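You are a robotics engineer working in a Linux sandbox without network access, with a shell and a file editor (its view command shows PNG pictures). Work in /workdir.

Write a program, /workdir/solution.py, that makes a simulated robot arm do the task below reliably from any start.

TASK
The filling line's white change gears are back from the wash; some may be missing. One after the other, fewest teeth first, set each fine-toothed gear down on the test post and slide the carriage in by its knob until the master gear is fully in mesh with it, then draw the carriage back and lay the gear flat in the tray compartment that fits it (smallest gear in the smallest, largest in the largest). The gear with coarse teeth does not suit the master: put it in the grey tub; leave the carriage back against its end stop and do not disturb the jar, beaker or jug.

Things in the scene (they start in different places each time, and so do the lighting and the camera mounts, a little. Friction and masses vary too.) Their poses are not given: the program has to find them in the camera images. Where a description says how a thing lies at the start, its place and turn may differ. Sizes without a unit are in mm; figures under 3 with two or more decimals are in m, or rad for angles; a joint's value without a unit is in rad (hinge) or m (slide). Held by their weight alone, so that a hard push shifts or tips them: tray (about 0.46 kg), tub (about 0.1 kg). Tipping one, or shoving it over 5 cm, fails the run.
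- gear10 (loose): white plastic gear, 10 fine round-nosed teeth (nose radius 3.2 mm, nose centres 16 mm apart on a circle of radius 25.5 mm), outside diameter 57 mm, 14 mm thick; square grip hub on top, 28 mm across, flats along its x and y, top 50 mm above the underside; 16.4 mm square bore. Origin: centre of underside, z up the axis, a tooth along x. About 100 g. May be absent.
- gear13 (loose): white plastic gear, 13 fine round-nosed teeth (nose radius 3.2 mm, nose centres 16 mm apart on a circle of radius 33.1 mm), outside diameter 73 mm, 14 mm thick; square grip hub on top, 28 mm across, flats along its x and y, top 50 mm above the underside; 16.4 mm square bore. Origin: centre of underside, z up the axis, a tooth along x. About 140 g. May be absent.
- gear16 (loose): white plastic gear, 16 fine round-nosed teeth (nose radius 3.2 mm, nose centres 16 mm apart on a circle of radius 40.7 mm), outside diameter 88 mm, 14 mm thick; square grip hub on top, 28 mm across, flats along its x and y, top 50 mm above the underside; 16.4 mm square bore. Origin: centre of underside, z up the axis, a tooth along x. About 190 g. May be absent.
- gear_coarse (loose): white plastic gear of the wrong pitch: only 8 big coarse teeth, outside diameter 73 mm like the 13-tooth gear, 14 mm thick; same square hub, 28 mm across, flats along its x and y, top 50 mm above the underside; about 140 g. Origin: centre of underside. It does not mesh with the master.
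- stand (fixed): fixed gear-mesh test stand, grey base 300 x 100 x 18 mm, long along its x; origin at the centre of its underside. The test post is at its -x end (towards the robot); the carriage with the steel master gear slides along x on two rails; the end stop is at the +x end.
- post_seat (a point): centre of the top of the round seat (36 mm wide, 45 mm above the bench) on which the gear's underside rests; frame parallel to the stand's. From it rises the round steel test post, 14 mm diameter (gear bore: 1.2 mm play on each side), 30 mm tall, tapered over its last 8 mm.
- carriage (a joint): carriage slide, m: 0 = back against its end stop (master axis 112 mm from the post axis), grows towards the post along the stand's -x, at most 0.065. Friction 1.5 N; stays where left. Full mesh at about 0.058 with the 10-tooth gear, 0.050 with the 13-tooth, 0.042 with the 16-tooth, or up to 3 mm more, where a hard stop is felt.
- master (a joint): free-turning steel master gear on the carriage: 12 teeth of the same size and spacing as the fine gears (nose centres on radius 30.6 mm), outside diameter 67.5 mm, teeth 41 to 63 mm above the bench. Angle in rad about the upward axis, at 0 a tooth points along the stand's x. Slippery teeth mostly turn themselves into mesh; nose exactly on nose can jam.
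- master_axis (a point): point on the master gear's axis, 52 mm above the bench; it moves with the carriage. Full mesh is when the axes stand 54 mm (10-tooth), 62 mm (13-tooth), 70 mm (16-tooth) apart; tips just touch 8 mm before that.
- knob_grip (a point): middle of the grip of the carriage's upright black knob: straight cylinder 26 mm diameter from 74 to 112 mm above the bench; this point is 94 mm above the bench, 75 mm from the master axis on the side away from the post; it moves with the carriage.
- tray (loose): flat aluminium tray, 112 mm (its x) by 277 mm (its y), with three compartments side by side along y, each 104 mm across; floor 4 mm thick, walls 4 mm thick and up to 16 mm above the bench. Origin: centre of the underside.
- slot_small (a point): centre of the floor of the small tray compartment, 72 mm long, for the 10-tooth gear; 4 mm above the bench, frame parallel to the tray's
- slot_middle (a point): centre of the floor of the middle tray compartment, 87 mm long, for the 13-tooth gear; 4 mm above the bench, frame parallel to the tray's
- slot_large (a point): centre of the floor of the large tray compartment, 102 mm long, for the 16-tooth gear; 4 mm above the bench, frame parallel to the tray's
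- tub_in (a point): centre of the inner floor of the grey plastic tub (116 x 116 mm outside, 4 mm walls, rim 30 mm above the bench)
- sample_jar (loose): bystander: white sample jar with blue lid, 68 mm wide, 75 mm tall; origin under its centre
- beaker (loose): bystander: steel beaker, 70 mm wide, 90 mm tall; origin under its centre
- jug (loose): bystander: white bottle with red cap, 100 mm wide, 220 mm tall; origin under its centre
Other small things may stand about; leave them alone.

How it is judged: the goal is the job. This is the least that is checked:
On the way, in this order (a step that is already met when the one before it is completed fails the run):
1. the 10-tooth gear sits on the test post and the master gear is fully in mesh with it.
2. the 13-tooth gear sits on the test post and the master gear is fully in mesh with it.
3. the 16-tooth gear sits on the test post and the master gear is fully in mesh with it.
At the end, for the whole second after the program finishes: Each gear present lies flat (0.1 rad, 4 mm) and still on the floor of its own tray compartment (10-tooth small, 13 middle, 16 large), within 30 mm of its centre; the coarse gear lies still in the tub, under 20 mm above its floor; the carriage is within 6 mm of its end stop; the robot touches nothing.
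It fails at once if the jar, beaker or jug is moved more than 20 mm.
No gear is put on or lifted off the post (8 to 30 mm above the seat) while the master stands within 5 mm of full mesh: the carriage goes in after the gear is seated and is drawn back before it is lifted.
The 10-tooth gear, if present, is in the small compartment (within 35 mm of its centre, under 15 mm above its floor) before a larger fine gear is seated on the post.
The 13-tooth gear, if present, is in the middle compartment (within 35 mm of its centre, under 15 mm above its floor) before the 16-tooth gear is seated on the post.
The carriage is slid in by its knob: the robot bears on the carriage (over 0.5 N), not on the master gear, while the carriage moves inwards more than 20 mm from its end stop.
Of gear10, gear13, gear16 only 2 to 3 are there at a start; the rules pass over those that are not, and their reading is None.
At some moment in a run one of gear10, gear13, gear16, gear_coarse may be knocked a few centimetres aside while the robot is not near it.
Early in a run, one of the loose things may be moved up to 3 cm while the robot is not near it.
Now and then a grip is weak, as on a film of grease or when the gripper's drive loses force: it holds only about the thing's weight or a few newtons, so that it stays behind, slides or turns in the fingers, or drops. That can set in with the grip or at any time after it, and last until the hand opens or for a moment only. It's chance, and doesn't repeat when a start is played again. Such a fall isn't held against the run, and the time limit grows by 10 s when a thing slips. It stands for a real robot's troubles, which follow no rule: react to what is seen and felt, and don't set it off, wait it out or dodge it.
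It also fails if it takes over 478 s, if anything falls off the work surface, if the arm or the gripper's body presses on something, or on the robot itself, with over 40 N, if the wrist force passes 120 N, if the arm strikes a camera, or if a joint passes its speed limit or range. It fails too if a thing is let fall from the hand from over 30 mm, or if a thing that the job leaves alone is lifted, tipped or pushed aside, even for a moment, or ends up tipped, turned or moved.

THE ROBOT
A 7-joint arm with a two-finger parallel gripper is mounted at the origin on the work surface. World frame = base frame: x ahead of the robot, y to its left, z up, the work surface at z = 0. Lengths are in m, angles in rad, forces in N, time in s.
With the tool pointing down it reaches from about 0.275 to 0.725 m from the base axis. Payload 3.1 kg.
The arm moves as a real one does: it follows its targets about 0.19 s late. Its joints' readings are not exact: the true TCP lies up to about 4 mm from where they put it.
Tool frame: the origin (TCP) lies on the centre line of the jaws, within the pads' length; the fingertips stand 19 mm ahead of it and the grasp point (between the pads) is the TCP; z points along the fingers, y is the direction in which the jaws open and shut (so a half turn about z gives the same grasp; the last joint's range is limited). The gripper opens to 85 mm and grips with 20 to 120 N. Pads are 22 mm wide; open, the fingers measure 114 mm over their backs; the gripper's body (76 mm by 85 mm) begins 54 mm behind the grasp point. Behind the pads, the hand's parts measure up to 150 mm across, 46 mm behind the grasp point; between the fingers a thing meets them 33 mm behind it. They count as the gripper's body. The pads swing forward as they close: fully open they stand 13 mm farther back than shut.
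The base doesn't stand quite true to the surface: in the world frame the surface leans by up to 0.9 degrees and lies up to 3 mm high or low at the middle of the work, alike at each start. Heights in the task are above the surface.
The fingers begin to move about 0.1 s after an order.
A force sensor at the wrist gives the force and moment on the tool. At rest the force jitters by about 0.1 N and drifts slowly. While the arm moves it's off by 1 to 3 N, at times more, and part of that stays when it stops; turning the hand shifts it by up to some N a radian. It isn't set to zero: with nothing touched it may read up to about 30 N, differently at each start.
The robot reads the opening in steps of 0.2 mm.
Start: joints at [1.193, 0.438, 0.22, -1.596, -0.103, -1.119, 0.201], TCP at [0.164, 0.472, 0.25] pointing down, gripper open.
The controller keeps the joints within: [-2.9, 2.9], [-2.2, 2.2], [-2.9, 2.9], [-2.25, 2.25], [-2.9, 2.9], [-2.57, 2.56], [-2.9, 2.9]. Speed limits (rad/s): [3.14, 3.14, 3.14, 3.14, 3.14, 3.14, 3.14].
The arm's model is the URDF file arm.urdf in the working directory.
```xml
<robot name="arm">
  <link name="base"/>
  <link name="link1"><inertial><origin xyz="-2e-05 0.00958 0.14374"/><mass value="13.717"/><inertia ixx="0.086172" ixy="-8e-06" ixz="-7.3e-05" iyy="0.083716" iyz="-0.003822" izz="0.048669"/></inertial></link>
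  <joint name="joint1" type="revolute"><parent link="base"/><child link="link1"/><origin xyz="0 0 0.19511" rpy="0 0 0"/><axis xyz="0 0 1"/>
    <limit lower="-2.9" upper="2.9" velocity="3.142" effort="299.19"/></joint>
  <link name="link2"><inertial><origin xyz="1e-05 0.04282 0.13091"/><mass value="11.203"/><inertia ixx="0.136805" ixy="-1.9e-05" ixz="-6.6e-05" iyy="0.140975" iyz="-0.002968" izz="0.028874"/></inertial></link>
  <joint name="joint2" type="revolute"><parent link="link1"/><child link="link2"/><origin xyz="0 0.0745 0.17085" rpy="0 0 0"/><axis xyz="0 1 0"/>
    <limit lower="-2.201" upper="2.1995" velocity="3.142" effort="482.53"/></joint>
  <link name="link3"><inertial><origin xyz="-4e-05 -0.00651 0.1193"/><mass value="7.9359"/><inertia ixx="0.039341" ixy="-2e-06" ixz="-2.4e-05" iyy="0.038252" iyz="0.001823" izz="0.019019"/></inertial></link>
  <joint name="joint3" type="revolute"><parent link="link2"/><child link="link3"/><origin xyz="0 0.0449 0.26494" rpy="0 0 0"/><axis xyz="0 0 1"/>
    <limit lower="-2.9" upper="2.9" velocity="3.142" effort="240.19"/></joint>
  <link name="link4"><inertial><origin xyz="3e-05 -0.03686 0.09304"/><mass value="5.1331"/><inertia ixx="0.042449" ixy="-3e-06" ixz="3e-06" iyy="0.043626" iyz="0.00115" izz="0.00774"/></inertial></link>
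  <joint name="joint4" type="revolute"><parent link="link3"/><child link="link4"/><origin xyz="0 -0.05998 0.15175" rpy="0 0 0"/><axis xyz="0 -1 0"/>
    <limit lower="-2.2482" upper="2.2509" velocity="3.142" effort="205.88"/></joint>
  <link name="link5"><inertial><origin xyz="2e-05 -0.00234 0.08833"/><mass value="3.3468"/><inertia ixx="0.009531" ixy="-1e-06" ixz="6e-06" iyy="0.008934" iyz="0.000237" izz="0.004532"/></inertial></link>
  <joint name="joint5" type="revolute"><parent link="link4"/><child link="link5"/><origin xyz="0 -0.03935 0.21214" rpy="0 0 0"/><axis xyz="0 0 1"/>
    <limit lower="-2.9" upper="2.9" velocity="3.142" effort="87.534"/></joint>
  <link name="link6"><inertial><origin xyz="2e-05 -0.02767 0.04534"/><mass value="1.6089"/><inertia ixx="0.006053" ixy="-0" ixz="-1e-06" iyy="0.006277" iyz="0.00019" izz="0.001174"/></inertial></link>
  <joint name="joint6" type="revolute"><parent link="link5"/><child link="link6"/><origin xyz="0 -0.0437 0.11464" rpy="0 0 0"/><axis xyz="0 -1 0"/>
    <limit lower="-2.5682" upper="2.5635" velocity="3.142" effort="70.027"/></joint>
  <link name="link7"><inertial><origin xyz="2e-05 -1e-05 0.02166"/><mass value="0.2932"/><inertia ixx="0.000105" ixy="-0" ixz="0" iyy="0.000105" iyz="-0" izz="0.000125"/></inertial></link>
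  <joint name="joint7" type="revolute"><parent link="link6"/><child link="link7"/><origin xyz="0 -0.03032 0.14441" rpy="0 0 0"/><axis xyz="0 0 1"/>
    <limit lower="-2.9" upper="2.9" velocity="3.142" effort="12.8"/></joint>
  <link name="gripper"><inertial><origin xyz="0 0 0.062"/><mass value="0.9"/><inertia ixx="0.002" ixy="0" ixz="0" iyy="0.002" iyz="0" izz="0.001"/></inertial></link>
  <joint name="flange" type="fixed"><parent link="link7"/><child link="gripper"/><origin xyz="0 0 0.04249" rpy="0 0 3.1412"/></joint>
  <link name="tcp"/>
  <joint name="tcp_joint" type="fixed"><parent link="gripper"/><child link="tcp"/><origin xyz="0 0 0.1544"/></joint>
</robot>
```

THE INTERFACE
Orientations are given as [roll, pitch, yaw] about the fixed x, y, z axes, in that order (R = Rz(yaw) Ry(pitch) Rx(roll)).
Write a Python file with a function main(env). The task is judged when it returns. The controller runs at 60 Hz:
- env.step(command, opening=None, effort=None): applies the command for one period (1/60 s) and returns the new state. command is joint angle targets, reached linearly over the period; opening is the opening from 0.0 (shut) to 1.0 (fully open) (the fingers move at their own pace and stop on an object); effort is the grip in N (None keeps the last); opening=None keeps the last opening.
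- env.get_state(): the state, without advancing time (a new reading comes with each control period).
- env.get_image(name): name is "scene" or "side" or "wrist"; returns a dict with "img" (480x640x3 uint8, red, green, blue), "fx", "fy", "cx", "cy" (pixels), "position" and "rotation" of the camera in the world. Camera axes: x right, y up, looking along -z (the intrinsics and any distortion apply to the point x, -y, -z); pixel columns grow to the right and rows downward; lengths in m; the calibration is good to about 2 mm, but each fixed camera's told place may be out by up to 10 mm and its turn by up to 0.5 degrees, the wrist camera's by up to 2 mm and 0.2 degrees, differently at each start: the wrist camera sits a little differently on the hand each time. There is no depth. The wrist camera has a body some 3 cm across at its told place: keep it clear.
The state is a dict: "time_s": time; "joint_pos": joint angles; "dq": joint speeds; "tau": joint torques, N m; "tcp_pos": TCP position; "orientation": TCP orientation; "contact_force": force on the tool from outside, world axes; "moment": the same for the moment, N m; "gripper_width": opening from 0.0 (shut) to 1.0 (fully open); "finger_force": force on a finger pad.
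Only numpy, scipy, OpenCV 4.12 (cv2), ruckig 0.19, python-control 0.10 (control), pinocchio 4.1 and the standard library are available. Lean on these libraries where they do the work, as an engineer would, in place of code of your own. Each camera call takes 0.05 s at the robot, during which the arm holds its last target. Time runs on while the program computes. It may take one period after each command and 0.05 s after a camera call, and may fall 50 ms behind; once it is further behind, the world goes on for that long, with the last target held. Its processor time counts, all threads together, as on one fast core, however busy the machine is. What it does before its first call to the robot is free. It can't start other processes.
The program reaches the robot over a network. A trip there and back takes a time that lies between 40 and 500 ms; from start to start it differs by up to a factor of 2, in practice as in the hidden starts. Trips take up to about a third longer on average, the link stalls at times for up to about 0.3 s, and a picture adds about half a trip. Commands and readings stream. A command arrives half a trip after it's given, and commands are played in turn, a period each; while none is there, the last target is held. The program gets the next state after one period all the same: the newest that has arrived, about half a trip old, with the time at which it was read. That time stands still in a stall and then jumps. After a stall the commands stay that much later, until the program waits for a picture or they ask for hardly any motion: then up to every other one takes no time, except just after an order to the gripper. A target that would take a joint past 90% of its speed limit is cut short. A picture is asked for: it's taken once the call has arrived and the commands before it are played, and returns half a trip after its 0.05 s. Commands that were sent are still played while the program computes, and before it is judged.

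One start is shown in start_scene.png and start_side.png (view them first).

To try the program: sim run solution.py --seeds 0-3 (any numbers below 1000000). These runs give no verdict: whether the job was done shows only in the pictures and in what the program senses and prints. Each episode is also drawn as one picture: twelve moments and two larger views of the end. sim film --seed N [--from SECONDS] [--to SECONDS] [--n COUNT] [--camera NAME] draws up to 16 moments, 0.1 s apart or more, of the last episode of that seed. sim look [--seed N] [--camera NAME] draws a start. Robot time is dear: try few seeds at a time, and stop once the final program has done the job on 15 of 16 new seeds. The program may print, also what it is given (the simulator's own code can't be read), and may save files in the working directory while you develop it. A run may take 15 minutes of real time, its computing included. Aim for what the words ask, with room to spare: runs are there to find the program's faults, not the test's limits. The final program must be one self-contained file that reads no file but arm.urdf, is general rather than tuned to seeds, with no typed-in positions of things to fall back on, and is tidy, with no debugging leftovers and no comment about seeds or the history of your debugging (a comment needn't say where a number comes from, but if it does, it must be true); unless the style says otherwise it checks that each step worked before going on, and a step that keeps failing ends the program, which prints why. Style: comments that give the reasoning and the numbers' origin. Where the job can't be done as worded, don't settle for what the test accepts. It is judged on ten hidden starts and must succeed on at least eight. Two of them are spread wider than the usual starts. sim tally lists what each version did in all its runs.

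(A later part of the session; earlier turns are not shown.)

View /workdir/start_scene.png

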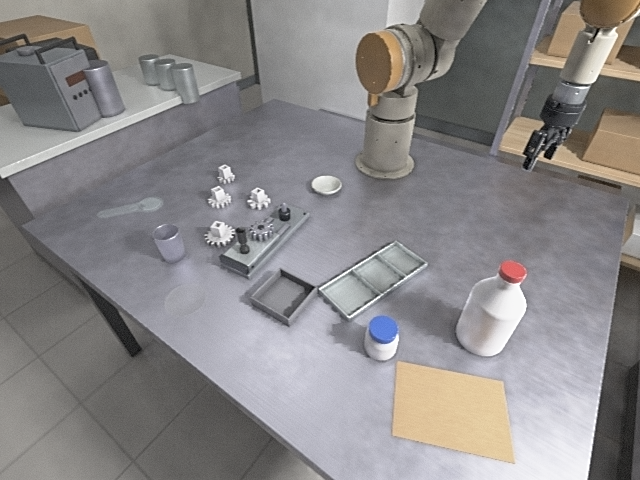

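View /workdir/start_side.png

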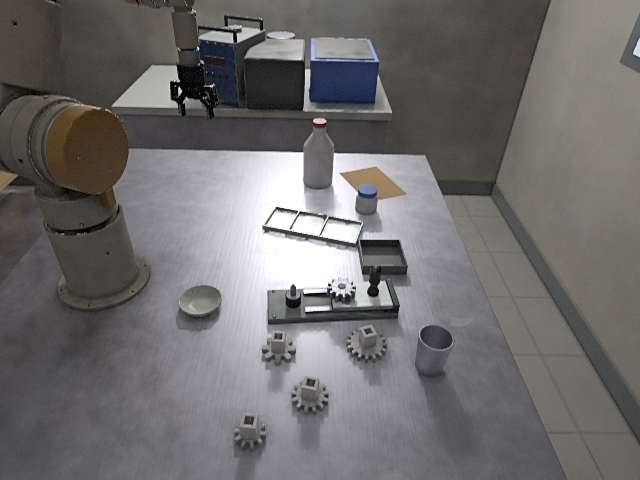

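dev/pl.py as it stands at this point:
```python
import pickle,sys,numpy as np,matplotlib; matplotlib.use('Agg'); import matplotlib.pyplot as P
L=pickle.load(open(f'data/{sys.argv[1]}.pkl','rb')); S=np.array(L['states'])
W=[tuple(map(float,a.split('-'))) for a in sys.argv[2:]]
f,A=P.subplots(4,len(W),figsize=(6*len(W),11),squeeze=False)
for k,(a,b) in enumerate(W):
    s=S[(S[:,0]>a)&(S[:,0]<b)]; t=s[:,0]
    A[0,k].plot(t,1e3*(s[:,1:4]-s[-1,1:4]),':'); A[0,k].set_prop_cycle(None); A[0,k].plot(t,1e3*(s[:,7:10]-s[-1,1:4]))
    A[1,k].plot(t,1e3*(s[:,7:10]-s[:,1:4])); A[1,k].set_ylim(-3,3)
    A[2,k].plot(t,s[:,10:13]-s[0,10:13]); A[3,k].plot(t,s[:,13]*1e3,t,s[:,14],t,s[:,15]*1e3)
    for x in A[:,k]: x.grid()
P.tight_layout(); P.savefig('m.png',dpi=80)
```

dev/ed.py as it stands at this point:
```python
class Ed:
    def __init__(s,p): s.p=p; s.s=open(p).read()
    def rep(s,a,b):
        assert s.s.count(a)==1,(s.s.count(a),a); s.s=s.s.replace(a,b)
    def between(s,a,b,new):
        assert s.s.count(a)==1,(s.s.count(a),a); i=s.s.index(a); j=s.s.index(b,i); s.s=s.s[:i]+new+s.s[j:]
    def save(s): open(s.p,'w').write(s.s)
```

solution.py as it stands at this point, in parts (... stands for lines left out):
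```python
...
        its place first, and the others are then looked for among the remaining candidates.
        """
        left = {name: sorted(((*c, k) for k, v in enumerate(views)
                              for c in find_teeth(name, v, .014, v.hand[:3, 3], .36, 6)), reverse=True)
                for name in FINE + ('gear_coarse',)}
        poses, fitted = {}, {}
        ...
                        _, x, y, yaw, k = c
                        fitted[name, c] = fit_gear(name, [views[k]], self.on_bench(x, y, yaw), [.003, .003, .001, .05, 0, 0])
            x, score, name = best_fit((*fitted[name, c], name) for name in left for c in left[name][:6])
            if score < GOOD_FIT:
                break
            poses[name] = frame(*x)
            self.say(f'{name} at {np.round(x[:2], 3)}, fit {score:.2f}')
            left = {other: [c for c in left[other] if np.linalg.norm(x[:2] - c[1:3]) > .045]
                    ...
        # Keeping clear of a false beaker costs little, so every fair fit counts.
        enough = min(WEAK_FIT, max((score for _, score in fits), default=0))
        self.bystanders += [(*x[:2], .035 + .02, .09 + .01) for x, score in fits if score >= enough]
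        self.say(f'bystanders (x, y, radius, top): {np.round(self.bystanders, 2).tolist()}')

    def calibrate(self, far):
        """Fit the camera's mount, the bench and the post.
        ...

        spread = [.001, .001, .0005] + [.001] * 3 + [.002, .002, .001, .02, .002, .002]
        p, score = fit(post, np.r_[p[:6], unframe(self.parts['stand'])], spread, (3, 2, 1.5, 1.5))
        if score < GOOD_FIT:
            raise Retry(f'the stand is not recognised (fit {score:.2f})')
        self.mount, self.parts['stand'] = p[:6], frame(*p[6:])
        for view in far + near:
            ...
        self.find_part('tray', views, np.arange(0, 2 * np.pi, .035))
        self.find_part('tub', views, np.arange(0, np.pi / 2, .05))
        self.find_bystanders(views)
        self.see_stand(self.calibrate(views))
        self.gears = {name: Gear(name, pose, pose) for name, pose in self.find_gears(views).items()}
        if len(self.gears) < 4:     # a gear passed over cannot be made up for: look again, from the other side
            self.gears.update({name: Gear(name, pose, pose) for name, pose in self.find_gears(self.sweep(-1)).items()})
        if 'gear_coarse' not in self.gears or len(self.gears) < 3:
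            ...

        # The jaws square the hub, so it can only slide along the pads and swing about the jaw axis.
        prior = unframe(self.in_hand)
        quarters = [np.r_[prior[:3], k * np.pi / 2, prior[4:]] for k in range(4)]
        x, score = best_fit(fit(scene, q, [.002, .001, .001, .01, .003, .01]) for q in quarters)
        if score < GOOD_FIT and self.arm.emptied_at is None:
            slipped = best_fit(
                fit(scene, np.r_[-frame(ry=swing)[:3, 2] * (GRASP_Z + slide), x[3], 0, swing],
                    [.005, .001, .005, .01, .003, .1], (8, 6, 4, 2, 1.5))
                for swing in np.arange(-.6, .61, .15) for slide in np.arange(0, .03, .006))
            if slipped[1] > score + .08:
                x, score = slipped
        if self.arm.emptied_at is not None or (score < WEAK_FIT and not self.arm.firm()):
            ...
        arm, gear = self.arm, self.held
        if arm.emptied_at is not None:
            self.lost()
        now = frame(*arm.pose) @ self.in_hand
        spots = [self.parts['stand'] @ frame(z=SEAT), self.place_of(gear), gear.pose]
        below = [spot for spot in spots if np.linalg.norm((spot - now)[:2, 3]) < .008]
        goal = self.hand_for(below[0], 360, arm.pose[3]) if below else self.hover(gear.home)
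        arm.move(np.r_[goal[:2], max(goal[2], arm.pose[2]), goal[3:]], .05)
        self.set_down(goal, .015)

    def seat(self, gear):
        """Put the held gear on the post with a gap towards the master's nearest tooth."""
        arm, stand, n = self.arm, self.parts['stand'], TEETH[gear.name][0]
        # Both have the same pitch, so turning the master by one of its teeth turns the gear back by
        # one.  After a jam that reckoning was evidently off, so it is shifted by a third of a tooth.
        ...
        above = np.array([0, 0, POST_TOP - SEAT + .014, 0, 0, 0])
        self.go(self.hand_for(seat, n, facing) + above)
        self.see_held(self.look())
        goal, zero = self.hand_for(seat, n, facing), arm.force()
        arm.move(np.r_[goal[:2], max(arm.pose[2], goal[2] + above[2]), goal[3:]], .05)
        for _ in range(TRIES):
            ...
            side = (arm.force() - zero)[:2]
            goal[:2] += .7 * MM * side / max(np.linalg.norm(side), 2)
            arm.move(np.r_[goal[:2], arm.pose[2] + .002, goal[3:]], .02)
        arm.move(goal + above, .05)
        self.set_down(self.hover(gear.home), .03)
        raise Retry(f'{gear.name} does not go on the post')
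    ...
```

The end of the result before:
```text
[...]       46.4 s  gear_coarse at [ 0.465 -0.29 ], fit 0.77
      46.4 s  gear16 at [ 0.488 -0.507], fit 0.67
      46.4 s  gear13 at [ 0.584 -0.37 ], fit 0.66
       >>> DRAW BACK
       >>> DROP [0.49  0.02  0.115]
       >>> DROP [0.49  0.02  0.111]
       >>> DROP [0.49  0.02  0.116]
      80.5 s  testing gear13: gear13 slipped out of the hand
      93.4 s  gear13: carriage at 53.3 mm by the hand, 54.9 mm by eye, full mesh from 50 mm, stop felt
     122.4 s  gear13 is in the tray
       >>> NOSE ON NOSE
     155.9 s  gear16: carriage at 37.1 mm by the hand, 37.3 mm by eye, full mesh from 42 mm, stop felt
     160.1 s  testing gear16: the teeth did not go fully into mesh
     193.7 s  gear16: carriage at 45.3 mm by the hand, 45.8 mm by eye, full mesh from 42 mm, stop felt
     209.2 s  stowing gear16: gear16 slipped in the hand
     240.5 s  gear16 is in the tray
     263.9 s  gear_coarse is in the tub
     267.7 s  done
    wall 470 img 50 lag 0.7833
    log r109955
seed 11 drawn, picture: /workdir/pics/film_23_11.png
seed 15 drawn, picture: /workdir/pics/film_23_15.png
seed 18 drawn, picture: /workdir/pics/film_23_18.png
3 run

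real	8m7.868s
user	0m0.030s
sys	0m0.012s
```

```bash
cd /workdir/dev; awk '/^seed 11: /,/searching/' out_18,11,15.txt | sed -n '/DRAW/,$p'; awk '/^seed 18: /,/log/' out_18,11,15.txt | sed -n '/gear13: carr/,/gear13 is in/p'; awk '/^seed 15: /,/log/' out_18,11,15.txt | sed -n '/193.7/,/gear16 is in/p';  python pl.py r109294 53-70 && cp m.png a.png; python pl.py r111167 183-203 && cp m.png b.png;  python pl.py r109955 202-220; python -c "
import cv2,numpy as np
cv2.imwrite('m2.png',np.hstack([cv2.imread(f) for f in ('a.png','b.png','m.png')]))"; cd ..; sim film --seed 11 --from 56 --to 69 --n 16 --camera wrist
```

View /workdir/dev/m2.png

```text
       >>> DRAW BACK
      37.1 s      . feel slide True short 2.5 [-15.    2.3  19.8]
      40.7 s      . see_carriage 0.2 sc 0.67 v13
      43.8 s      . see_gear gear10 True [465.6, -433.9, -3.8, 597.9, 3.1, 11.0] sc 0.65 v14
      49.3 s      . held [-0.0, 0.0, -38.0, 0.0, -0.0][0.9, 0.2, -38.6, -0.3, 4.9] sc 0.45 v15 w 27.1
      52.9 s      . held [0.9, 0.2, -38.6, -0.3, 4.9][0.8, 0.3, -38.8, -0.3, 5.1] sc 0.59 v16 w 27.1
       >>> DROP [ 0.517 -0.115  0.124]
      55.2 s      . feel lower True short 23.2 [-0.8  0.7 10.8]
      56.5 s      . feel lower True short 2.0 [-3.8  3.  23. ]
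      57.8 s      . feel lower True short 4.0 [-3.1  3.1 24.1]
       >>> DROP [ 0.516 -0.114  0.109]
       >>> DROP [ 0.515 -0.114  0.113]
      60.3 s      . feel lower True short 2.2 [-1.8  1.5 14.8]
      62.0 s      . feel lower False short 0.0 [-0.1  0.8  5.9]
      62.4 s      . feel lower True short 23.2 [0.4 1.2 8.4]
      67.4 s      . feel lower True short 30.8 [-0.1 -0.1 -0. ]
      68.9 s  testing gear10: gear10 slipped out of the hand
      72.0 s      . see_carriage 0.2 sc 0.73 v17
      74.1 s      . see_gear gear10 False [513.7, -124.8, -2.3, 0.0, 3.6, 10.9] sc 0.19 v18
      74.1 s  searching for gear10
     171.7 s  gear13: carriage at 53.1 mm by the hand, 52.7 mm by eye, full mesh from 50 mm, stop felt
     175.0 s      . feel slide True short 2.5 [-10.5  -7.8  11.2]
     179.2 s      . see_carriage 0.2 sc 0.65 v35
     179.2 s      . see_gear gear13 True [-0.8, 1.9, 45.5, 3120.5, 0.9, -0.7] sc 0.77 v35
     182.3 s      . see_gear gear13 True [-0.7, 1.3, 45.7, 3119.5, 1.6, -0.9] sc 0.73 v36
     190.7 s      . held [-0.7, 0.0, -37.3, 1.6, -0.9][-4.1, -0.2, -63.1, 0.0, 43.6] sc 0.38 v37 w 26.4
     190.7 s  stowing gear13: gear13 slipped in the hand
     198.1 s      . feel touch_down False short 0.0 [-4.3  0.4  0.9]
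     202.8 s      . see_carriage 0.4 sc 0.67 v38
     202.8 s      . see_gear gear13 True [0.5, -0.1, 45.5, 3074.7, 1.0, -1.0] sc 0.74 v38
     206.0 s      . see_gear gear13 True [0.6, -0.8, 45.8, 3074.2, 1.2, -0.6] sc 0.75 v39
     212.6 s      . feel pick False short 0.0 [ 4.2 -1.3 -2.6]
     213.8 s      . held [0.7, 0.0, -37.2, 1.3, -0.5][0.5, 0.1, -37.2, 1.5, 1.6] sc 0.69 v40 w 27.3
     217.2 s      . held [0.5, 0.1, -37.2, 1.5, 1.6][0.6, -0.1, -37.2, 1.8, -6.2] sc 0.67 v41 w 27.3
     217.2 s      . fit_container tray[4.5, -0.2, 1.6, 6.5] sc 0.61 v41
     220.0 s      . held [0.6, -0.1, -37.2, 1.8, -6.2][0.6, -0.2, -37.5, 1.8, -9.6] sc 0.70 v42 w 27.3
     220.0 s      . fit_container tray[-0.7, -0.2, -0.5, 6.7] sc 0.62 v42
     228.1 s      . feel touch_down True short 2.8 [-1.5 -0.1 12.2]
     232.6 s      . fit_container tray[0.2, 0.0, -0.3, 0.1] sc 0.62 v43
     232.6 s      . see_gear gear13 True [459.2, 368.0, 5.5, 3133.7, 1.9, 6.0] sc 0.81 v43
     232.6 s      . stowed True [-1.2, 1.6, 1.9, -1190.2, 5.6, -2.0]
     232.6 s  gear13 is in the tray
     193.7 s      . see_carriage 45.8 sc 0.62 v40
     193.7 s  gear16: carriage at 45.3 mm by the hand, 45.8 mm by eye, full mesh from 42 mm, stop felt
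     196.5 s      . feel slide True short 2.4 [-12.3  -0.7  18.9]
     200.1 s      . see_carriage 0.0 sc 0.71 v41
     200.1 s      . see_gear gear16 True [-1.1, -0.5, 45.7, 1381.7, -0.9, -0.9] sc 0.74 v41
     202.7 s      . see_gear gear16 True [-0.9, -0.6, 45.8, 1382.6, 0.4, -1.1] sc 0.77 v42
     209.2 s      . held [-0.8, 0.0, -37.2, 0.6, -1.0][-0.5, -0.1, -60.3, -0.3, -14.6] sc 0.67 v43 w 26.4
     209.2 s  stowing gear16: gear16 slipped in the hand
     214.5 s      . feel touch_down True short 1.4 [-3.9  1.7 16.8]
     218.5 s      . see_carriage 0.0 sc 0.75 v44
     218.5 s      . see_gear gear16 True [0.7, -0.3, 45.6, 1375.1, -1.0, -0.8] sc 0.74 v44
     221.2 s      . see_gear gear16 True [1.0, -0.4, 45.6, 1376.0, 0.9, -0.8] sc 0.79 v45
     226.7 s      . feel pick False short 0.0 [ 2.7  1.1 -5.2]
     227.6 s      . held [1.0, 0.0, -37.4, 1.0, -0.6][0.5, -0.1, -37.4, 1.0, 0.8] sc 0.62 v46 w 27.3
     230.5 s      . held [0.5, -0.1, -37.4, 1.0, 0.8][0.4, -0.2, -37.1, 1.1, -6.6] sc 0.52 v47 w 27.3
     230.5 s      . fit_container tray[-0.4, -0.9, 0.5, 0.6] sc 0.83 v47
     236.4 s      . feel touch_down True short 2.6 [-1.8 -0.1 13.5]
     240.5 s      . fit_container tray[-0.1, -0.0, 0.1, 0.1] sc 0.79 v48
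     240.5 s      . see_gear gear16 True [544.3, 368.8, 5.0, -434.3, 2.9, 5.3] sc 0.64 v48
     240.5 s      . stowed True [0.3, 2.5, 1.2, 1570.4, 14.3, 7.4]
     240.5 s  gear16 is in the tray
picture: /workdir/pics/part_1_11.png
```

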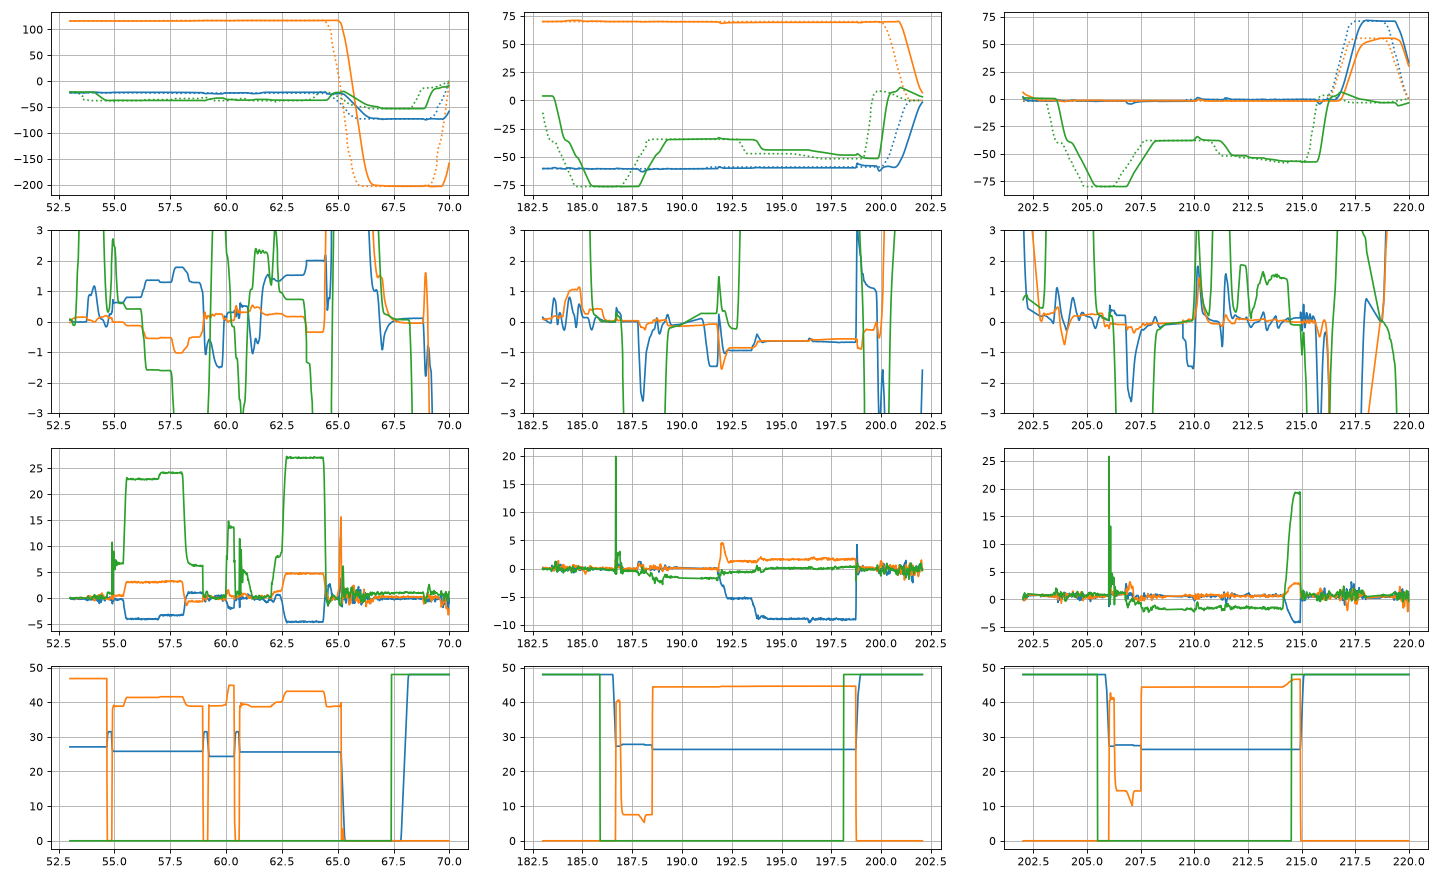

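```bash
cd /workdir; python - <<'E'
import sys; sys.path.insert(0,'dev')
from ed import *
e=Ed('solution.py')
e.between("        now = frame(*arm.pose) @ self.in_hand\n","    def seat(self",'''        spots = [self.parts['stand'] @ frame(z=SEAT), self.place_of(gear), gear.pose]
        below = [spot for spot in spots if np.linalg.norm(spot[:2, 3] - arm.pose[:2]) < .008]
        if below:       # straight down, since it may still be threaded on the post
            goal = arm.raised(min(0, (below[0] - frame(*arm.pose) @ self.in_hand)[2, 3]))
        else:
            goal = self.hover(gear.home)
        self.set_down(goal, .015)

''')
e.between("        goal, zero = self.hand_for(seat, n, facing), arm.force()","        arm.move(goal + above, .05)",'''        zero, shift = arm.force(), np.zeros(6)
        for _ in range(TRIES):
            goal = self.hand_for(seat, n, facing) + shift
            arm.move(np.r_[goal[:2], arm.pose[2], goal[3:]], .05)
            if not self.lower(goal, .015, zero):
                self.touch_down(goal, zero)
                return self.let_go()
            side = (arm.force() - zero)[:2]
            self.see_held(self.look())      # it may have slid down to the seat within the jaws
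            if arm.pose[2] - self.hand_for(seat, n, facing)[2] < POST_TOP - SEAT - TAPER - .006:
                return self.let_go()        # well on the shank, which guides it home
            # Held up on the taper, so the bore is off centre: give way to the side force.
            shift[:2] += .7 * MM * side / max(np.linalg.norm(side), 2)
            arm.move(arm.raised(.003), .02)
''')
e.between("            slipped = best_fit(\n","            if slipped[1]",'''            starts = [(q[3], 0, slide) for q in quarters for slide in np.arange(.006, .031, .006)]
            starts += [(quarters[0][3], swing, slide) for swing in np.linspace(-.6, .6, 8) for slide in (0, .01, .02)]
            slipped = best_fit(fit(scene, np.r_[-frame(ry=swing)[:3, 2] * (GRASP_Z + slide), yaw, 0, swing],
                                   [.003, .001, .005, .01, .003, .08], (8, 6, 4, 2, 1.5)) for yaw, swing, slide in starts)
''')
e.rep("quarters = [np.r_[prior[:3], k * np.pi / 2, prior[4:]] for k in range(4)]","squared = prior[3] - wrap(prior[3], np.pi / 2)\n        quarters = [np.r_[prior[:3], squared + k * np.pi / 2, prior[4:]] for k in range(4)]")
e.rep("(quarters[0][3], swing","(squared, swing")
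e.rep("v.hand[:3, 3], .36, 6)), reverse=True)","v.hand[:3, 3], .36, 8)\n                              if self.vacant(*c[1:3])), reverse=True)")
e.rep("            if score < GOOD_FIT:\n                break\n            poses[name]","            if score < (GOOD_FIT + SURE_FIT) / 2:\n                break\n            poses[name]")
e.rep("        self.see_stand(self.calibrate(views))\n","        self.see_stand(self.calibrate(views))\n        self.find_bystanders(views)     # again, now that the pictures agree with each other\n")
e.rep("        self.say(f'bystanders (x, y, radius, top): {np.round(self.bystanders, 2).tolist()}')\n","")
e.save()
E
sed -n '/^class Arm/,$p' solution.py
```

```text
class Arm:
    """Straight moves of the hand, whose pose is the six numbers of frame() with z pointing up."""

    FLIP = np.diag([1., -1, -1])        # from the hand's frame to the tool's
    JOINT_SPEED = 2.0                   # rad/s; the limit is 3.14

    def __init__(self, env):
        self.env = env
        self.model = pin.buildModelFromUrdf('arm.urdf')
        self.data = self.model.createData()
        self.tcp = self.model.getFrameId('tcp')
        self.state = env.get_state()
        self.q = np.array(self.state['joint_pos'])
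        self.pose = unframe(self.forward(self.q))
        self.opening, self.effort = JAW, GEAR_GRIP_N
        self.emptied_at = None      # where the TCP was when the shut jaws ran empty
        # One picture at rest gives the camera's told place on the hand, and, timed, a bound on the
        # link's delay.  The arm's own lag comes on top.
        before = self.state['time_s']
        told = View(env.get_image('wrist')).told
        self.state = env.get_state()
        self.camera = relative(self.forward(self.q), told)
        self.lag = np.clip(self.state['time_s'] - before, .3, .9) + .45
        self.moved_at = -np.inf

    @property
    def width(self):
        return self.state['gripper_width'] * JAW

    def forward(self, q):
        pin.framesForwardKinematics(self.model, self.data, q)
        T = self.data.oMf[self.tcp].homogeneous
        T[:3, :3] = T[:3, :3] @ self.FLIP
        return T

    def inverse(self, q, pose):
        """Damped Newton steps from q.  The spare freedom eases joint 3 to 0: elbow straight up."""
        goal = frame(*pose)
        for _ in range(3):
            T = self.forward(q)
            error = np.r_[goal[:3, 3] - T[:3, 3], pin.log3(goal[:3, :3] @ T[:3, :3].T),
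                          np.clip(-q[2], -.001, .001)]
            J = pin.computeFrameJacobian(self.model, self.data, q, self.tcp, pin.LOCAL_WORLD_ALIGNED)
            J = np.vstack([J, np.eye(7)[2]])
            q = q + np.linalg.solve(J.T @ J + 1e-6 * np.eye(7), J.T @ error)
        return q

    @staticmethod
    def within_reach(pose):
        """The pose, shifted towards or from the base if the arm cannot reach it.

        From the URDF: the shoulder is 0.366 high, the wrist lies 0.341 behind the TCP, and the arm
        between them spans 0.335 (elbow at its limit) to 0.744.  The last few mm are left unused.
        """
        wrist = apply(frame(*pose), np.array([0, 0, 0.341]))
        radius = np.hypot(*wrist[:2])
        allowed = np.clip(radius, 0.345, np.sqrt(0.741 ** 2 - (wrist[2] - 0.366) ** 2))
        return pose + np.r_[wrist[:2] * (allowed / radius - 1), 0, 0, 0, 0]

    @staticmethod
    def turns(pose, count):
        """The pose at each of count evenly spaced yaws that joint 7 (range 2.9) allows."""
        bearing, step = np.arctan2(pose[1], pose[0]), 2 * np.pi / count
        yaws = bearing + wrap(pose[3] - bearing, step) + step * np.arange(-count, count + 1)
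        return [np.r_[pose[:3], yaw, pose[4:]] for yaw in yaws if abs(yaw - bearing) < 2.4]

    def step(self):
        self.state = self.env.step(self.q, opening=self.opening / JAW, effort=self.effort)
        if self.emptied_at is None and self.opening == 0 and self.width < KNOB - 4 * MM:
            self.emptied_at = self.state['tcp_pos']

    def hold(self, seconds, until=lambda: False):
        """Stand still; True as soon as until() is."""
        for _ in range(round(seconds / DT)):
            self.step()
            if until():
                return True
        return False

    def settled(self):
        """True once the readings show the last move's end; friction may leave it a little short."""
        return (np.linalg.norm(self.state['tcp_pos'] - self.pose[:3]) < 0.4 * MM
                or self.state['time_s'] > self.moved_at + self.lag)

    def force(self):
        """Mean force reading at rest."""
        self.hold(2, self.settled)
        readings = []
        for _ in range(5):
            self.step()
            readings.append(self.state['contact_force'])
        return np.mean(readings, 0)

    def path(self, goal, speed):
        """(pose, joints) for each period of a straight move, slowed if a joint would be too fast."""
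        request = ruckig.InputParameter(6)
        request.current_position, request.target_position = list(self.pose), list(goal)
        request.max_velocity = [speed] * 3 + [1.5, .6, .6]
        request.max_acceleration = [.6] * 3 + [3.5, 2, 2]
        request.max_jerk = [2.5] * 3 + [15, 10, 10]
        request.synchronization = ruckig.Synchronization.Phase
        trajectory = ruckig.Trajectory(6)
        ruckig.Ruckig(6).calculate(request, trajectory)
        duration = trajectory.duration
        for _ in range(3):
            times = np.linspace(0, trajectory.duration, int(duration / DT) + 2)[1:]
            poses, joints = [self.within_reach(np.array(trajectory.at_time(t)[0])) for t in times], [self.q]
            for pose in poses:
                joints.append(self.inverse(joints[-1], pose))
            excess = np.abs(np.diff(joints, axis=0)).max() / DT / self.JOINT_SPEED
            if excess <= 1:
                break
            duration *= 1.1 * min(excess, 3)
        if excess > 1 or np.any(np.abs(joints) > self.model.upperPositionLimit - 0.02):
            raise Retry(f'the arm cannot move to {np.round(goal[:3], 3)}')
        return zip(poses, joints[1:])

    def move(self, goal, speed=0.3, stop=None):
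        """Move straight to goal.  If stop() comes true, go back to where it did and return True.

        The readings lag the commands by up to a second, so stop() is watched until they have
        caught up, and the moves that use it are slow.
        """
        start = self.pose
        for self.pose, self.q in self.path(self.within_reach(goal), speed):
            self.step()
            self.moved_at = self.state['time_s']
            if stop and stop():
                break
        else:
            if not stop:
                return False
            self.hold(2, lambda: self.settled() or stop())
            if not stop():
                return False
        travel = self.pose - start
        done = (self.state['tcp_pos'] - start[:3]) @ travel[:3] / max(travel[:3] @ travel[:3], 1e-12)
        self.move(start + np.clip(done, 0, 1) * travel, 0.05)
        return True

    def feel(self, goal, speed, zero, limit=TOUCH_N):
        """Move to goal; stop with True if limit N (over the reading zero) resist or the jaws run empty."""
        way = (goal - self.pose)[:3]
        way = way / max(np.linalg.norm(way), 1e-9)
        return self.move(goal, speed, lambda: (self.emptied_at is not None
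                                               or (zero - self.state['contact_force']) @ way > limit))

    def raised(self, height):
        return self.pose + [0, 0, height, 0, 0, 0]

    def firm(self):
        return self.state['finger_force'] > self.effort / 2

    def grip(self, width, effort):
        """Shut the jaws; True if they take a firm hold of something of this width."""
        self.opening, self.effort = 0, effort
        self.hold(2, lambda: self.firm() or self.emptied_at is not None)
        self.hold(0.1)
        return self.firm() and abs(self.width - width) < 3 * MM

    def open(self, width):
        self.opening, self.emptied_at = width, None
        if not self.hold(3, lambda: abs(self.width - width) < 4 * MM):
            raise Retry('the jaws do not open')

    def shoot(self, pause):
        """Wrist picture, after a pause for the arm's 0.19 s of lag and its swaying to die down."""
        self.hold(pause)
        shot = self.env.get_image('wrist')
        self.state = self.env.get_state()
        view = View(shot, self.width)
        view.hand = view.told @ np.linalg.inv(self.camera)      # at the very moment of the picture
        return view


def hand_parts(opening):
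    """The hand as upright cylinders (x, y, radius, height of the underside) about the TCP.

    Sizes from the task, and the camera's place as told.
    """
    parts = [(0, 0, .05, .05), (.08, .018, .025, .10), (.045, .01, .03, .10), (0, 0, .06, .15)]
    for side in (-1, 1):
        parts += [(0, side * (opening / 2 + .004), .013, -.019), (0, side * (opening / 2 + .012), .02, .012),
                  (0, side * (.045 + opening / 8), .022, .04)]
    return np.array(parts)


def clearance(pose, parts, obstacles):
    """Gap between the hand and each of the cylinders (x, y, radius, top), beside or above it."""
    low = apply(frame(*pose), parts[:, [0, 1, 3]])
    beside = np.linalg.norm(low[:, None, :2] - obstacles[:, :2], axis=2) - parts[:, 2:3] - obstacles[:, 2]
    return np.maximum(beside, low[:, 2:3] - obstacles[:, 3]).min(0)


# --------------------------------------------------------------------------------------------- job

# Hand poses, in each part's frame, from which the whole part fits in the picture.
ABOVE_STAND = frame(.07, 0, .16, np.pi / 2)
ABOVE_CONTAINER = frame(z=.135)


@dataclass
class Gear:
    name: str
    pose: np.ndarray            # where it was last seen or let go
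    home: np.ndarray            # where it last lay on the bench: a free spot to put it down
    blocked: float = None       # yaw of a grasp in which the fingers met something

    @property
    def radius(self):
        return sum(TEETH[self.name][1:]) * MM

    @property
    def container(self):
        return 'tray' if self.name in FINE else 'tub'


class Job:
    def __init__(self, env):
        self.env, self.arm = env, Arm(env)
        self.mount = np.zeros(6)        # true wrist camera relative to the told one, as a twist()
        self.plane = np.zeros(3)        # bench height at the base, and its slopes along x and y
        self.parts = {}                 # poses of stand, tray and tub
        self.gears = {}
        self.bystanders = []            # cylinders (x, y, radius, top)
        self.travel = 0.                # of the carriage
        self.master_yaw = 0.            # in the stand's frame
        self.jams = 0                   # of the gear under test
        self.jammed = False             # it has to be put on the post anew
        self.held = None                # the gear in the hand
        self.in_hand = None             # and its pose in the hand's frame

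    def say(self, text):
        print(f"{self.arm.state['time_s']:6.1f} s  {text}")

    def on_bench(self, x, y, yaw=0., height=0.):
        """The six numbers of frame() for something level with the bench."""
        z0, dx, dy = self.plane
        return np.array([x, y, z0 + dx * x + dy * y + height, yaw, dy, -dx])

    def height(self, pose):
        return pose[2, 3] - self.on_bench(*pose[:2, 3])[2]

    # ---- moving about

    def obstacles(self, ignore=None):
        rows = list(self.bystanders)
        stand = [(0, 0, .018, SEAT), (0, 0, .007, POST_TOP), (MASTER_X - self.travel, 0, .034, .067),
                 (KNOB_X - self.travel, 0, .013, .112), (.05, 0, .04, .026), (.11, 0, .045, .038),
                 (.165, 0, .045, .038), (.22, 0, .045, .046)]
        tub = [(x * MM, y * MM, .012, .03) for x, y, _, _ in rect(-56, 56, -56, 56, (3, 3))]
        for name, cylinders in (('stand', stand), ('tub', tub)):
            for x, y, radius, top in cylinders:
                x, y, top = apply(self.parts[name], np.array([x, y, top]))
                rows.append((x, y, radius, top))
        for gear in self.gears.values():
            if gear is not self.held and gear is not ignore:
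                x, y, z = gear.pose[:3, 3]
                rows += [(x, y, gear.radius, z + .014), (x, y, .02, z + .05)]
        return np.array(rows + [(0, 0, .12, .6)])       # the robot's own base

    def hand(self):
        if self.held:
            return np.vstack([hand_parts(HUB), (0, 0, self.held.radius, self.in_hand[2, 3])])
        return hand_parts(self.arm.opening)

    def roomiest(self, poses, ignore=None):
        """The hand pose with the most room around it; among roomy ones the handiest."""
        parts, obstacles = hand_parts(max(self.arm.opening, PICK_OPENING)), self.obstacles(ignore)
        gaps = np.minimum([clearance(p, parts, obstacles) for p in poses], .03)
        # Each obstacle counts by itself, so that one that is close in every pose does not mask the rest.
        crowding = np.exp(-gaps / .01).sum(1)
        strain = np.array([abs(p[3] - self.arm.pose[3]) + abs(p[3] - np.arctan2(p[1], p[0])) for p in poses])
        return poses[np.argmin(crowding + .02 * strain)]

    def clear_of_things(self, pose):
        """The pose, raised until the hand is 10 mm from everything."""
        pose = self.arm.within_reach(pose)
        while pose[2] < .3 and clearance(pose, self.hand(), self.obstacles()).min() < .01:
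            pose = self.arm.within_reach(pose + [0, 0, .01, 0, 0, 0])
        return pose

    def go(self, goal):
        """Up, across and down to goal; no higher than needed, since a gear that falls far tumbles."""
        start, goal = self.arm.pose, self.arm.within_reach(goal)
        parts, obstacles = self.hand(), self.obstacles()
        for level in np.arange(CARRY_Z - parts[:, 3].min(), .31, .008):
            up, down = (np.r_[p[:2], max(p[2], level), p[3:]] for p in (start, goal))
            gaps = np.array([clearance(p, parts, obstacles) for p in np.linspace(up, down, 40)])
            # 8 mm from everything, or at least no nearer than the ends of the way are anyhow.
            if np.all(gaps >= np.minimum(np.minimum(gaps[0], gaps[-1]) - MM, .008)):
                break
        if up[2] > start[2] + MM:
            self.arm.move(up)
        if down[2] > goal[2] + MM:
            self.arm.move(down)
        self.arm.move(goal)

    def look(self, pause=0.45):
        view = self.arm.shoot(pause)
        view.camera = view.told @ twist(self.mount)
        return view

    def look_from(self, pose, pause=0.45):
        self.go(pose)
        return self.look(pause)

    def look_down(self, target):
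        """Look straight down on target, a pose for the hand, with its y across the picture."""
        poses = self.arm.turns(unframe(target), 2)
        for pose in poses:
            pose[:2] -= .06 * frame(*pose)[:2, 0]       # the camera sits 80 mm ahead of the TCP
        return self.look_from(self.clear_of_things(self.roomiest(poses)))

    # ---- finding things

    def sweep(self, side=1):
        """Overlapping pictures of the bench in front, from above the 220 mm jug.

        The camera is turned to one side (1 or -1), so that its wider angle spans the arm's reach.
        """
        self.arm.move(np.r_[self.arm.pose[:2], .33, self.arm.pose[3:]])
        self.arm.opening = JAW
        views = []
        for b in np.linspace(.9, -.9, 6) * np.copysign(1, self.arm.pose[1]):
            self.arm.move(np.array([.54 * np.cos(b), .54 * np.sin(b), .33, b + side * np.pi / 2, 0, 0]), 0.4)
            views.append(self.look(0.35))
        return views

    def vacant(self, x, y):
< truncated lines 331-600 >
...f.in_hand)
        squared = prior[3] - wrap(prior[3], np.pi / 2)
        quarters = [np.r_[prior[:3], squared + k * np.pi / 2, prior[4:]] for k in range(4)]
        x, score = best_fit(fit(scene, q, [.002, .001, .001, .01, .003, .01]) for q in quarters)
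        if score < GOOD_FIT and self.arm.emptied_at is None:
            starts = [(q[3], 0, slide) for q in quarters for slide in np.arange(.006, .031, .006)]
            starts += [(squared, swing, slide) for swing in np.linspace(-.6, .6, 8) for slide in (0, .01, .02)]
            slipped = best_fit(fit(scene, np.r_[-frame(ry=swing)[:3, 2] * (GRASP_Z + slide), yaw, 0, swing],
                                   [.003, .001, .005, .01, .003, .08], (8, 6, 4, 2, 1.5)) for yaw, swing, slide in starts)
            if slipped[1] > score + .08:
                x, score = slipped
        if self.arm.emptied_at is not None or (score < WEAK_FIT and not self.arm.firm()):
            self.lost()
        if score > WEAK_FIT:
            self.in_hand = frame(*x)
        # Up to these limits the hand can make up for the slip when it sets the gear down.
        if score < WEAK_FIT - .05 or tilt(self.in_hand) > .12 or self.in_hand[2, 3] < -GRASP_Z - .012:
            raise Retry(f'{gear.name} slipped in the hand')
        view.hide(apply(view.hand @ self.in_hand, shape.points))

    def lost(self):
        """The hand is empty: note where to look for the gear, and Retry."""
        gear, self.held = self.held, None
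        x, y, _ = self.arm.pose[:3] if self.arm.emptied_at is None else self.arm.emptied_at
        post = self.parts['stand'] @ frame(z=SEAT)
        if np.hypot(*(post[:2, 3] - [x, y])) < .006:
            gear.pose = post
        elif np.hypot(*(gear.pose[:2, 3] - [x, y])) > .006:     # else it has stayed behind
            gear.pose = frame(*self.on_bench(x, y))
        self.arm.open(PICK_OPENING)
        self.arm.move(self.arm.raised(.04))
        raise Retry(f'{gear.name} slipped out of the hand')

    def hand_for(self, pose, count, yaw):
        """Hand pose that brings the held gear to pose, or to whichever of count evenly spaced
        turns of it leaves the hand nearest to yaw."""
        off = unframe(pose @ np.linalg.inv(self.in_hand))[3] - yaw
        goal = unframe(pose @ frame(yaw=wrap(off, 2 * np.pi / count) - off) @ np.linalg.inv(self.in_hand))
        goal[3] = yaw + wrap(goal[3] - yaw)
        return goal

    def let_go(self):
        if self.arm.emptied_at is not None:
            self.lost()
        gear, self.held = self.held, None
        gear.pose = frame(*self.arm.pose) @ self.in_hand
        self.arm.open(PICK_OPENING)
        self.arm.move(self.arm.raised(.06))

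    def lower(self, goal, speed, zero):
        """Lower the held gear to 4 mm above goal; True if it meets something on the way.

        Were it to fall out early, the jaws would shut and come down on its hub faster than the link
        can stop them.  So they first halt where the fingertips just reach a fallen gear's hub.
        """
        overlap = .05 + self.in_hand[2, 3] + .019       # of the pads on the hub
        for height, pace in ((overlap - .003, max(speed, .03)), (.004, speed)):
            stage = goal + [0, 0, max(height, .004), 0, 0, 0]
            if stage[2] < self.arm.pose[2] and self.arm.feel(stage, pace, zero):
                if self.arm.emptied_at is not None:
                    self.lost()
                return True
        return False

    def touch_down(self, goal, zero):
        """The last 4 mm, to 0.5 mm below goal.  The arm is stiff vertically (about 15 N/mm), and
        goes on for the time of the lag after a touch, hence the creeping pace."""
        self.arm.feel(goal - [0, 0, .5 * MM, 0, 0, 0], .003, zero)

    def set_down(self, goal, speed):
        """Lower the held gear until it rests, on its floor or sooner, and let go."""
        zero = self.arm.force()
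        if not self.lower(goal, speed, zero):
            self.touch_down(goal, zero)
        self.let_go()

    def hover(self, spot):
        """Bring the held gear over spot; returns the hand pose that sets it down there."""
        yaw = self.roomiest(self.arm.turns(unframe(spot @ frame(z=GRASP_Z)), 16))[3]
        goal = self.hand_for(spot, 360, yaw)
        self.go(goal + [0, 0, CARRY_Z, 0, 0, 0])
        return goal

    def put_back(self):
        """Set a badly held gear down, to take it afresh: on the post, its place or the spot it came
        from if it hangs over one of these, or else where it last lay on the bench."""
        arm, gear = self.arm, self.held
        if arm.emptied_at is not None:
            self.lost()
        spots = [self.parts['stand'] @ frame(z=SEAT), self.place_of(gear), gear.pose]
        below = [spot for spot in spots if np.linalg.norm(spot[:2, 3] - arm.pose[:2]) < .008]
        if below:       # straight down, since it may still be threaded on the post
            goal = arm.raised(min(0, (below[0] - frame(*arm.pose) @ self.in_hand)[2, 3]))
        else:
            goal = self.hover(gear.home)
        self.set_down(goal, .015)

    def seat(self, gear):
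        """Put the held gear on the post with a gap towards the master's nearest tooth."""
        arm, stand, n = self.arm, self.parts['stand'], TEETH[gear.name][0]
        # Both have the same pitch, so turning the master by one of its teeth turns the gear back by
        # one.  After a jam that reckoning was evidently off, so it is shifted by a third of a tooth.
        yaw = (.5 + self.jams / 3 - 12 * self.master_yaw / (2 * np.pi)) * 2 * np.pi / n
        seat = stand @ frame(z=SEAT, yaw=yaw)
        facing = self.roomiest(arm.turns(unframe(seat @ frame(z=GRASP_Z)), 16))[3]
        above = np.array([0, 0, POST_TOP - SEAT + .014, 0, 0, 0])
        self.go(self.hand_for(seat, n, facing) + above)
        self.see_held(self.look())
        zero, shift = arm.force(), np.zeros(6)
        for _ in range(TRIES):
            goal = self.hand_for(seat, n, facing) + shift
            arm.move(np.r_[goal[:2], arm.pose[2], goal[3:]], .05)
            if not self.lower(goal, .015, zero):
                self.touch_down(goal, zero)
                return self.let_go()
            side = (arm.force() - zero)[:2]
            self.see_held(self.look())      # it may have slid down to the seat within the jaws
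            if arm.pose[2] - self.hand_for(seat, n, facing)[2] < POST_TOP - SEAT - TAPER - .006:
                return self.let_go()        # well on the shank, which guides it home
            # Held up on the taper, so the bore is off centre: give way to the side force.
            shift[:2] += .7 * MM * side / max(np.linalg.norm(side), 2)
            arm.move(arm.raised(.003), .02)
        arm.move(goal + above, .05)
        self.set_down(self.hover(gear.home), .03)
        raise Retry(f'{gear.name} does not go on the post')

    # ---- the carriage

    def knob_pose(self, travel, height=0.):
        """Jaws along the rails: they push and pull the knob by their faces, not by friction."""
        pose = unframe(self.parts['stand'] @ frame(KNOB_X - travel, 0, KNOB_Z + .004 + height, np.pi / 2))
        pose[3] = self.arm.pose[3] + wrap(pose[3] - self.arm.pose[3], np.pi)
        return pose

    def knob_travel(self):
        """The carriage's travel, going by the hand on its knob."""
        return KNOB_X - relative(self.parts['stand'], frame(*self.arm.state['tcp_pos']))[0, 3]

    def take_knob(self):
        """Grip the knob; returns the force reading from before."""
        arm = self.arm
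        arm.opening = PICK_OPENING
        travel = max(self.travel, MM)       # closing the jaws must not force it against the stop
        self.go(self.roomiest(arm.turns(self.knob_pose(travel, .045), 2)))
        zero = arm.force()
        if arm.feel(self.knob_pose(travel), .05, zero, 2 * TOUCH_N) or not arm.grip(KNOB, KNOB_GRIP_N):
            self.leave_knob()
            raise Retry('no firm hold on the knob')
        return zero

    def slide(self, fast, slow, zero):
        """Slide the carriage quickly to fast, then towards slow until it meets a stop; True if it does.

        Sideways the arm yields (about 4 N/mm), so slow has to lie some mm beyond the stop.
        """
        self.arm.move(self.knob_pose(fast), .05)
        return self.arm.feel(self.knob_pose(slow), .006, zero, TOUCH_N + 2)     # the rails' friction on top

    def leave_knob(self):
        self.arm.open(PICK_OPENING)
        self.arm.move(self.arm.raised(.05))

    def draw_back(self, zero):
        """With the knob in the hand, draw the carriage to its end stop and let go."""
        self.slide(.002, -.003, zero)
        self.travel = 0.
        self.leave_knob()

    def ensure_back(self):
        """Draw the carriage back, if the last look showed it more than 3 mm from its stop."""
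        for _ in range(TRIES):
            if self.travel < .003:
                return
            self.draw_back(self.take_knob())
            self.see_stand()
        raise Failure('the carriage does not stay back')

    def slide_in(self, gear):
        """Push the carriage to the hard stop of full mesh and draw it back; True if it got there."""
        full, zero = FULL_MESH[gear.name], self.take_knob()
        # The tips touch 8 mm before full mesh, and the hard stop lies up to 3 mm beyond it.
        felt = self.slide(full - .008, full + .008, zero)
        if self.knob_travel() < full:       # a harder push may yet turn the teeth past each other
            felt = self.arm.feel(self.knob_pose(full + .008), .006, zero, 3 * TOUCH_N)
        view = self.look()
        pushed = self.knob_travel()
        try:
            self.see_carriage(view)
        except Retry:       # the hand hides much of it
            self.travel = pushed
        self.say(f'{gear.name}: carriage at {pushed / MM:.1f} mm by the hand, {self.travel / MM:.1f} mm by eye, '
                 f"full mesh from {full / MM:.0f} mm, {'stop felt' if felt else 'no stop felt'}")
        # Both measures are good to about 1.5 mm; a jam stops the carriage some 8 mm short.
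        meshed = min(pushed, self.travel) > full - 1.5 * MM
        self.draw_back(zero)
        return meshed

    # ---- the steps of the job

    def attempt(self, what, step, *args):
        """Do step(*args, again), and do it again while it asks for a Retry."""
        for k in range(TRIES):
            try:
                if self.held:
                    self.put_back()
                return step(*args, k > 0)
            except Retry as trouble:
                self.say(f'{what}: {trouble}')
        if self.held:
            self.put_back()
        raise Failure(f'{what} failed {TRIES} times')

    def check_seated(self, gear, view):
        """Fit the gear with its height free, to tell a seated gear from one stuck on the post."""
        if not self.see_gear(gear, [view], [SEAT], .01):
            return False
        x, _ = fit_part(gear.name, [view], unframe(gear.pose), [.001, .001, .005, .05, .03, .03])
        if not self.seated(Gear(gear.name, frame(*x), gear.home)):
            gear.pose = frame(*x)
        return self.seated(gear)

    def test(self, gear, again):
        view = self.see_stand() if again else None
        there = again and self.on_post(gear) and self.check_seated(gear, view)
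        if self.travel > .022:      # the 16-tooth gear's tips would touch at 34 mm
            self.ensure_back()
        if self.jammed or not there:
            self.pick(gear)
            self.jammed = False
            self.seat(gear)
            if not self.check_seated(gear, self.see_stand()):
                raise Retry('it is not on the seat')
        if not self.slide_in(gear):
            self.jams, self.jammed = self.jams + 1, True
            raise Retry('the teeth did not go fully into mesh')
        self.jams = 0

    def place_of(self, gear):
        """Centre of the floor on which the gear belongs."""
        return self.parts[gear.container] @ frame(0, SLOT_Y.get(gear.name, 0), FLOOR)

    def stowed(self, gear, view):
        """True if the picture shows the gear flat on the floor of its place."""
        if not self.see_gear(gear, [view], [FLOOR], .03):
            return False
        x, _ = fit_part(gear.name, [view], unframe(gear.pose), [.003, .003, .002, .05, .1, .1])
        off = relative(self.place_of(gear), frame(*x))
        # Leaning on a wall 12 mm high would tilt even the largest gear by 0.14.
        return np.hypot(*off[:2, 3]) < .025 and tilt(off) < .08

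    def look_into(self, name):
        view = self.look_down(self.parts[name] @ ABOVE_CONTAINER)
        if self.held:
            self.see_held(view)
        pose, score = self.fit_container(name, view)
        if score < WEAK_FIT:
            raise Retry(f'the {name} is not recognised (fit {score:.2f})')
        self.parts[name] = pose
        return view

    def stow(self, gear, again):
        if self.on_post(gear):
            self.check_seated(gear, self.see_stand())
            self.ensure_back()
        elif again and np.linalg.norm(gear.pose[:2, 3] - self.place_of(gear)[:2, 3]) < .025:
            if self.stowed(gear, self.look_into(gear.container)):
                return
        self.pick(gear)
        self.hover(self.place_of(gear))
        view = self.look()
        self.see_held(view)
        # From here the gear hides much of the container, but enough shows to tell if it has moved.
        pose, score = self.fit_container(gear.container, view)
        if score < WEAK_FIT or np.linalg.norm(pose[:2, 3] - self.parts[gear.container][:2, 3]) > .003:
            self.look_into(gear.container)
        self.set_down(self.hover(self.place_of(gear)), .035)
        if not self.stowed(gear, self.look_into(gear.container)):
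            raise Retry(f'it does not lie flat in the {gear.container}')
        self.say(f'{gear.name} is in the {gear.container}')

    def inspect(self, again):
        """A last look, since a gear may have been knocked after it was put away."""
        for name in ('tub', 'tray'):
            view = self.look_into(name)
            for gear in self.gears.values():
                if gear.container == name and not self.stowed(gear, view):
                    self.attempt(f'stowing {gear.name}', self.stow, gear)
                    raise Retry(f'{gear.name} had to be put right')

    def run(self):
        self.attempt('survey', self.survey)
        for name in FINE + ('gear_coarse',):
            if name in self.gears:
                if name in FINE:
                    self.attempt(f'testing {name}', self.test, self.gears[name])
                self.attempt(f'stowing {name}', self.stow, self.gears[name])
        self.attempt('last look', self.inspect)
        self.say('done')


def main(env):
    cv2.setNumThreads(1)        # all threads' time is charged to the run
    job = Job(env)
    try:
        job.run()
    except (Failure, Retry) as reason:
        job.say(f'stopped: {reason}')
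```

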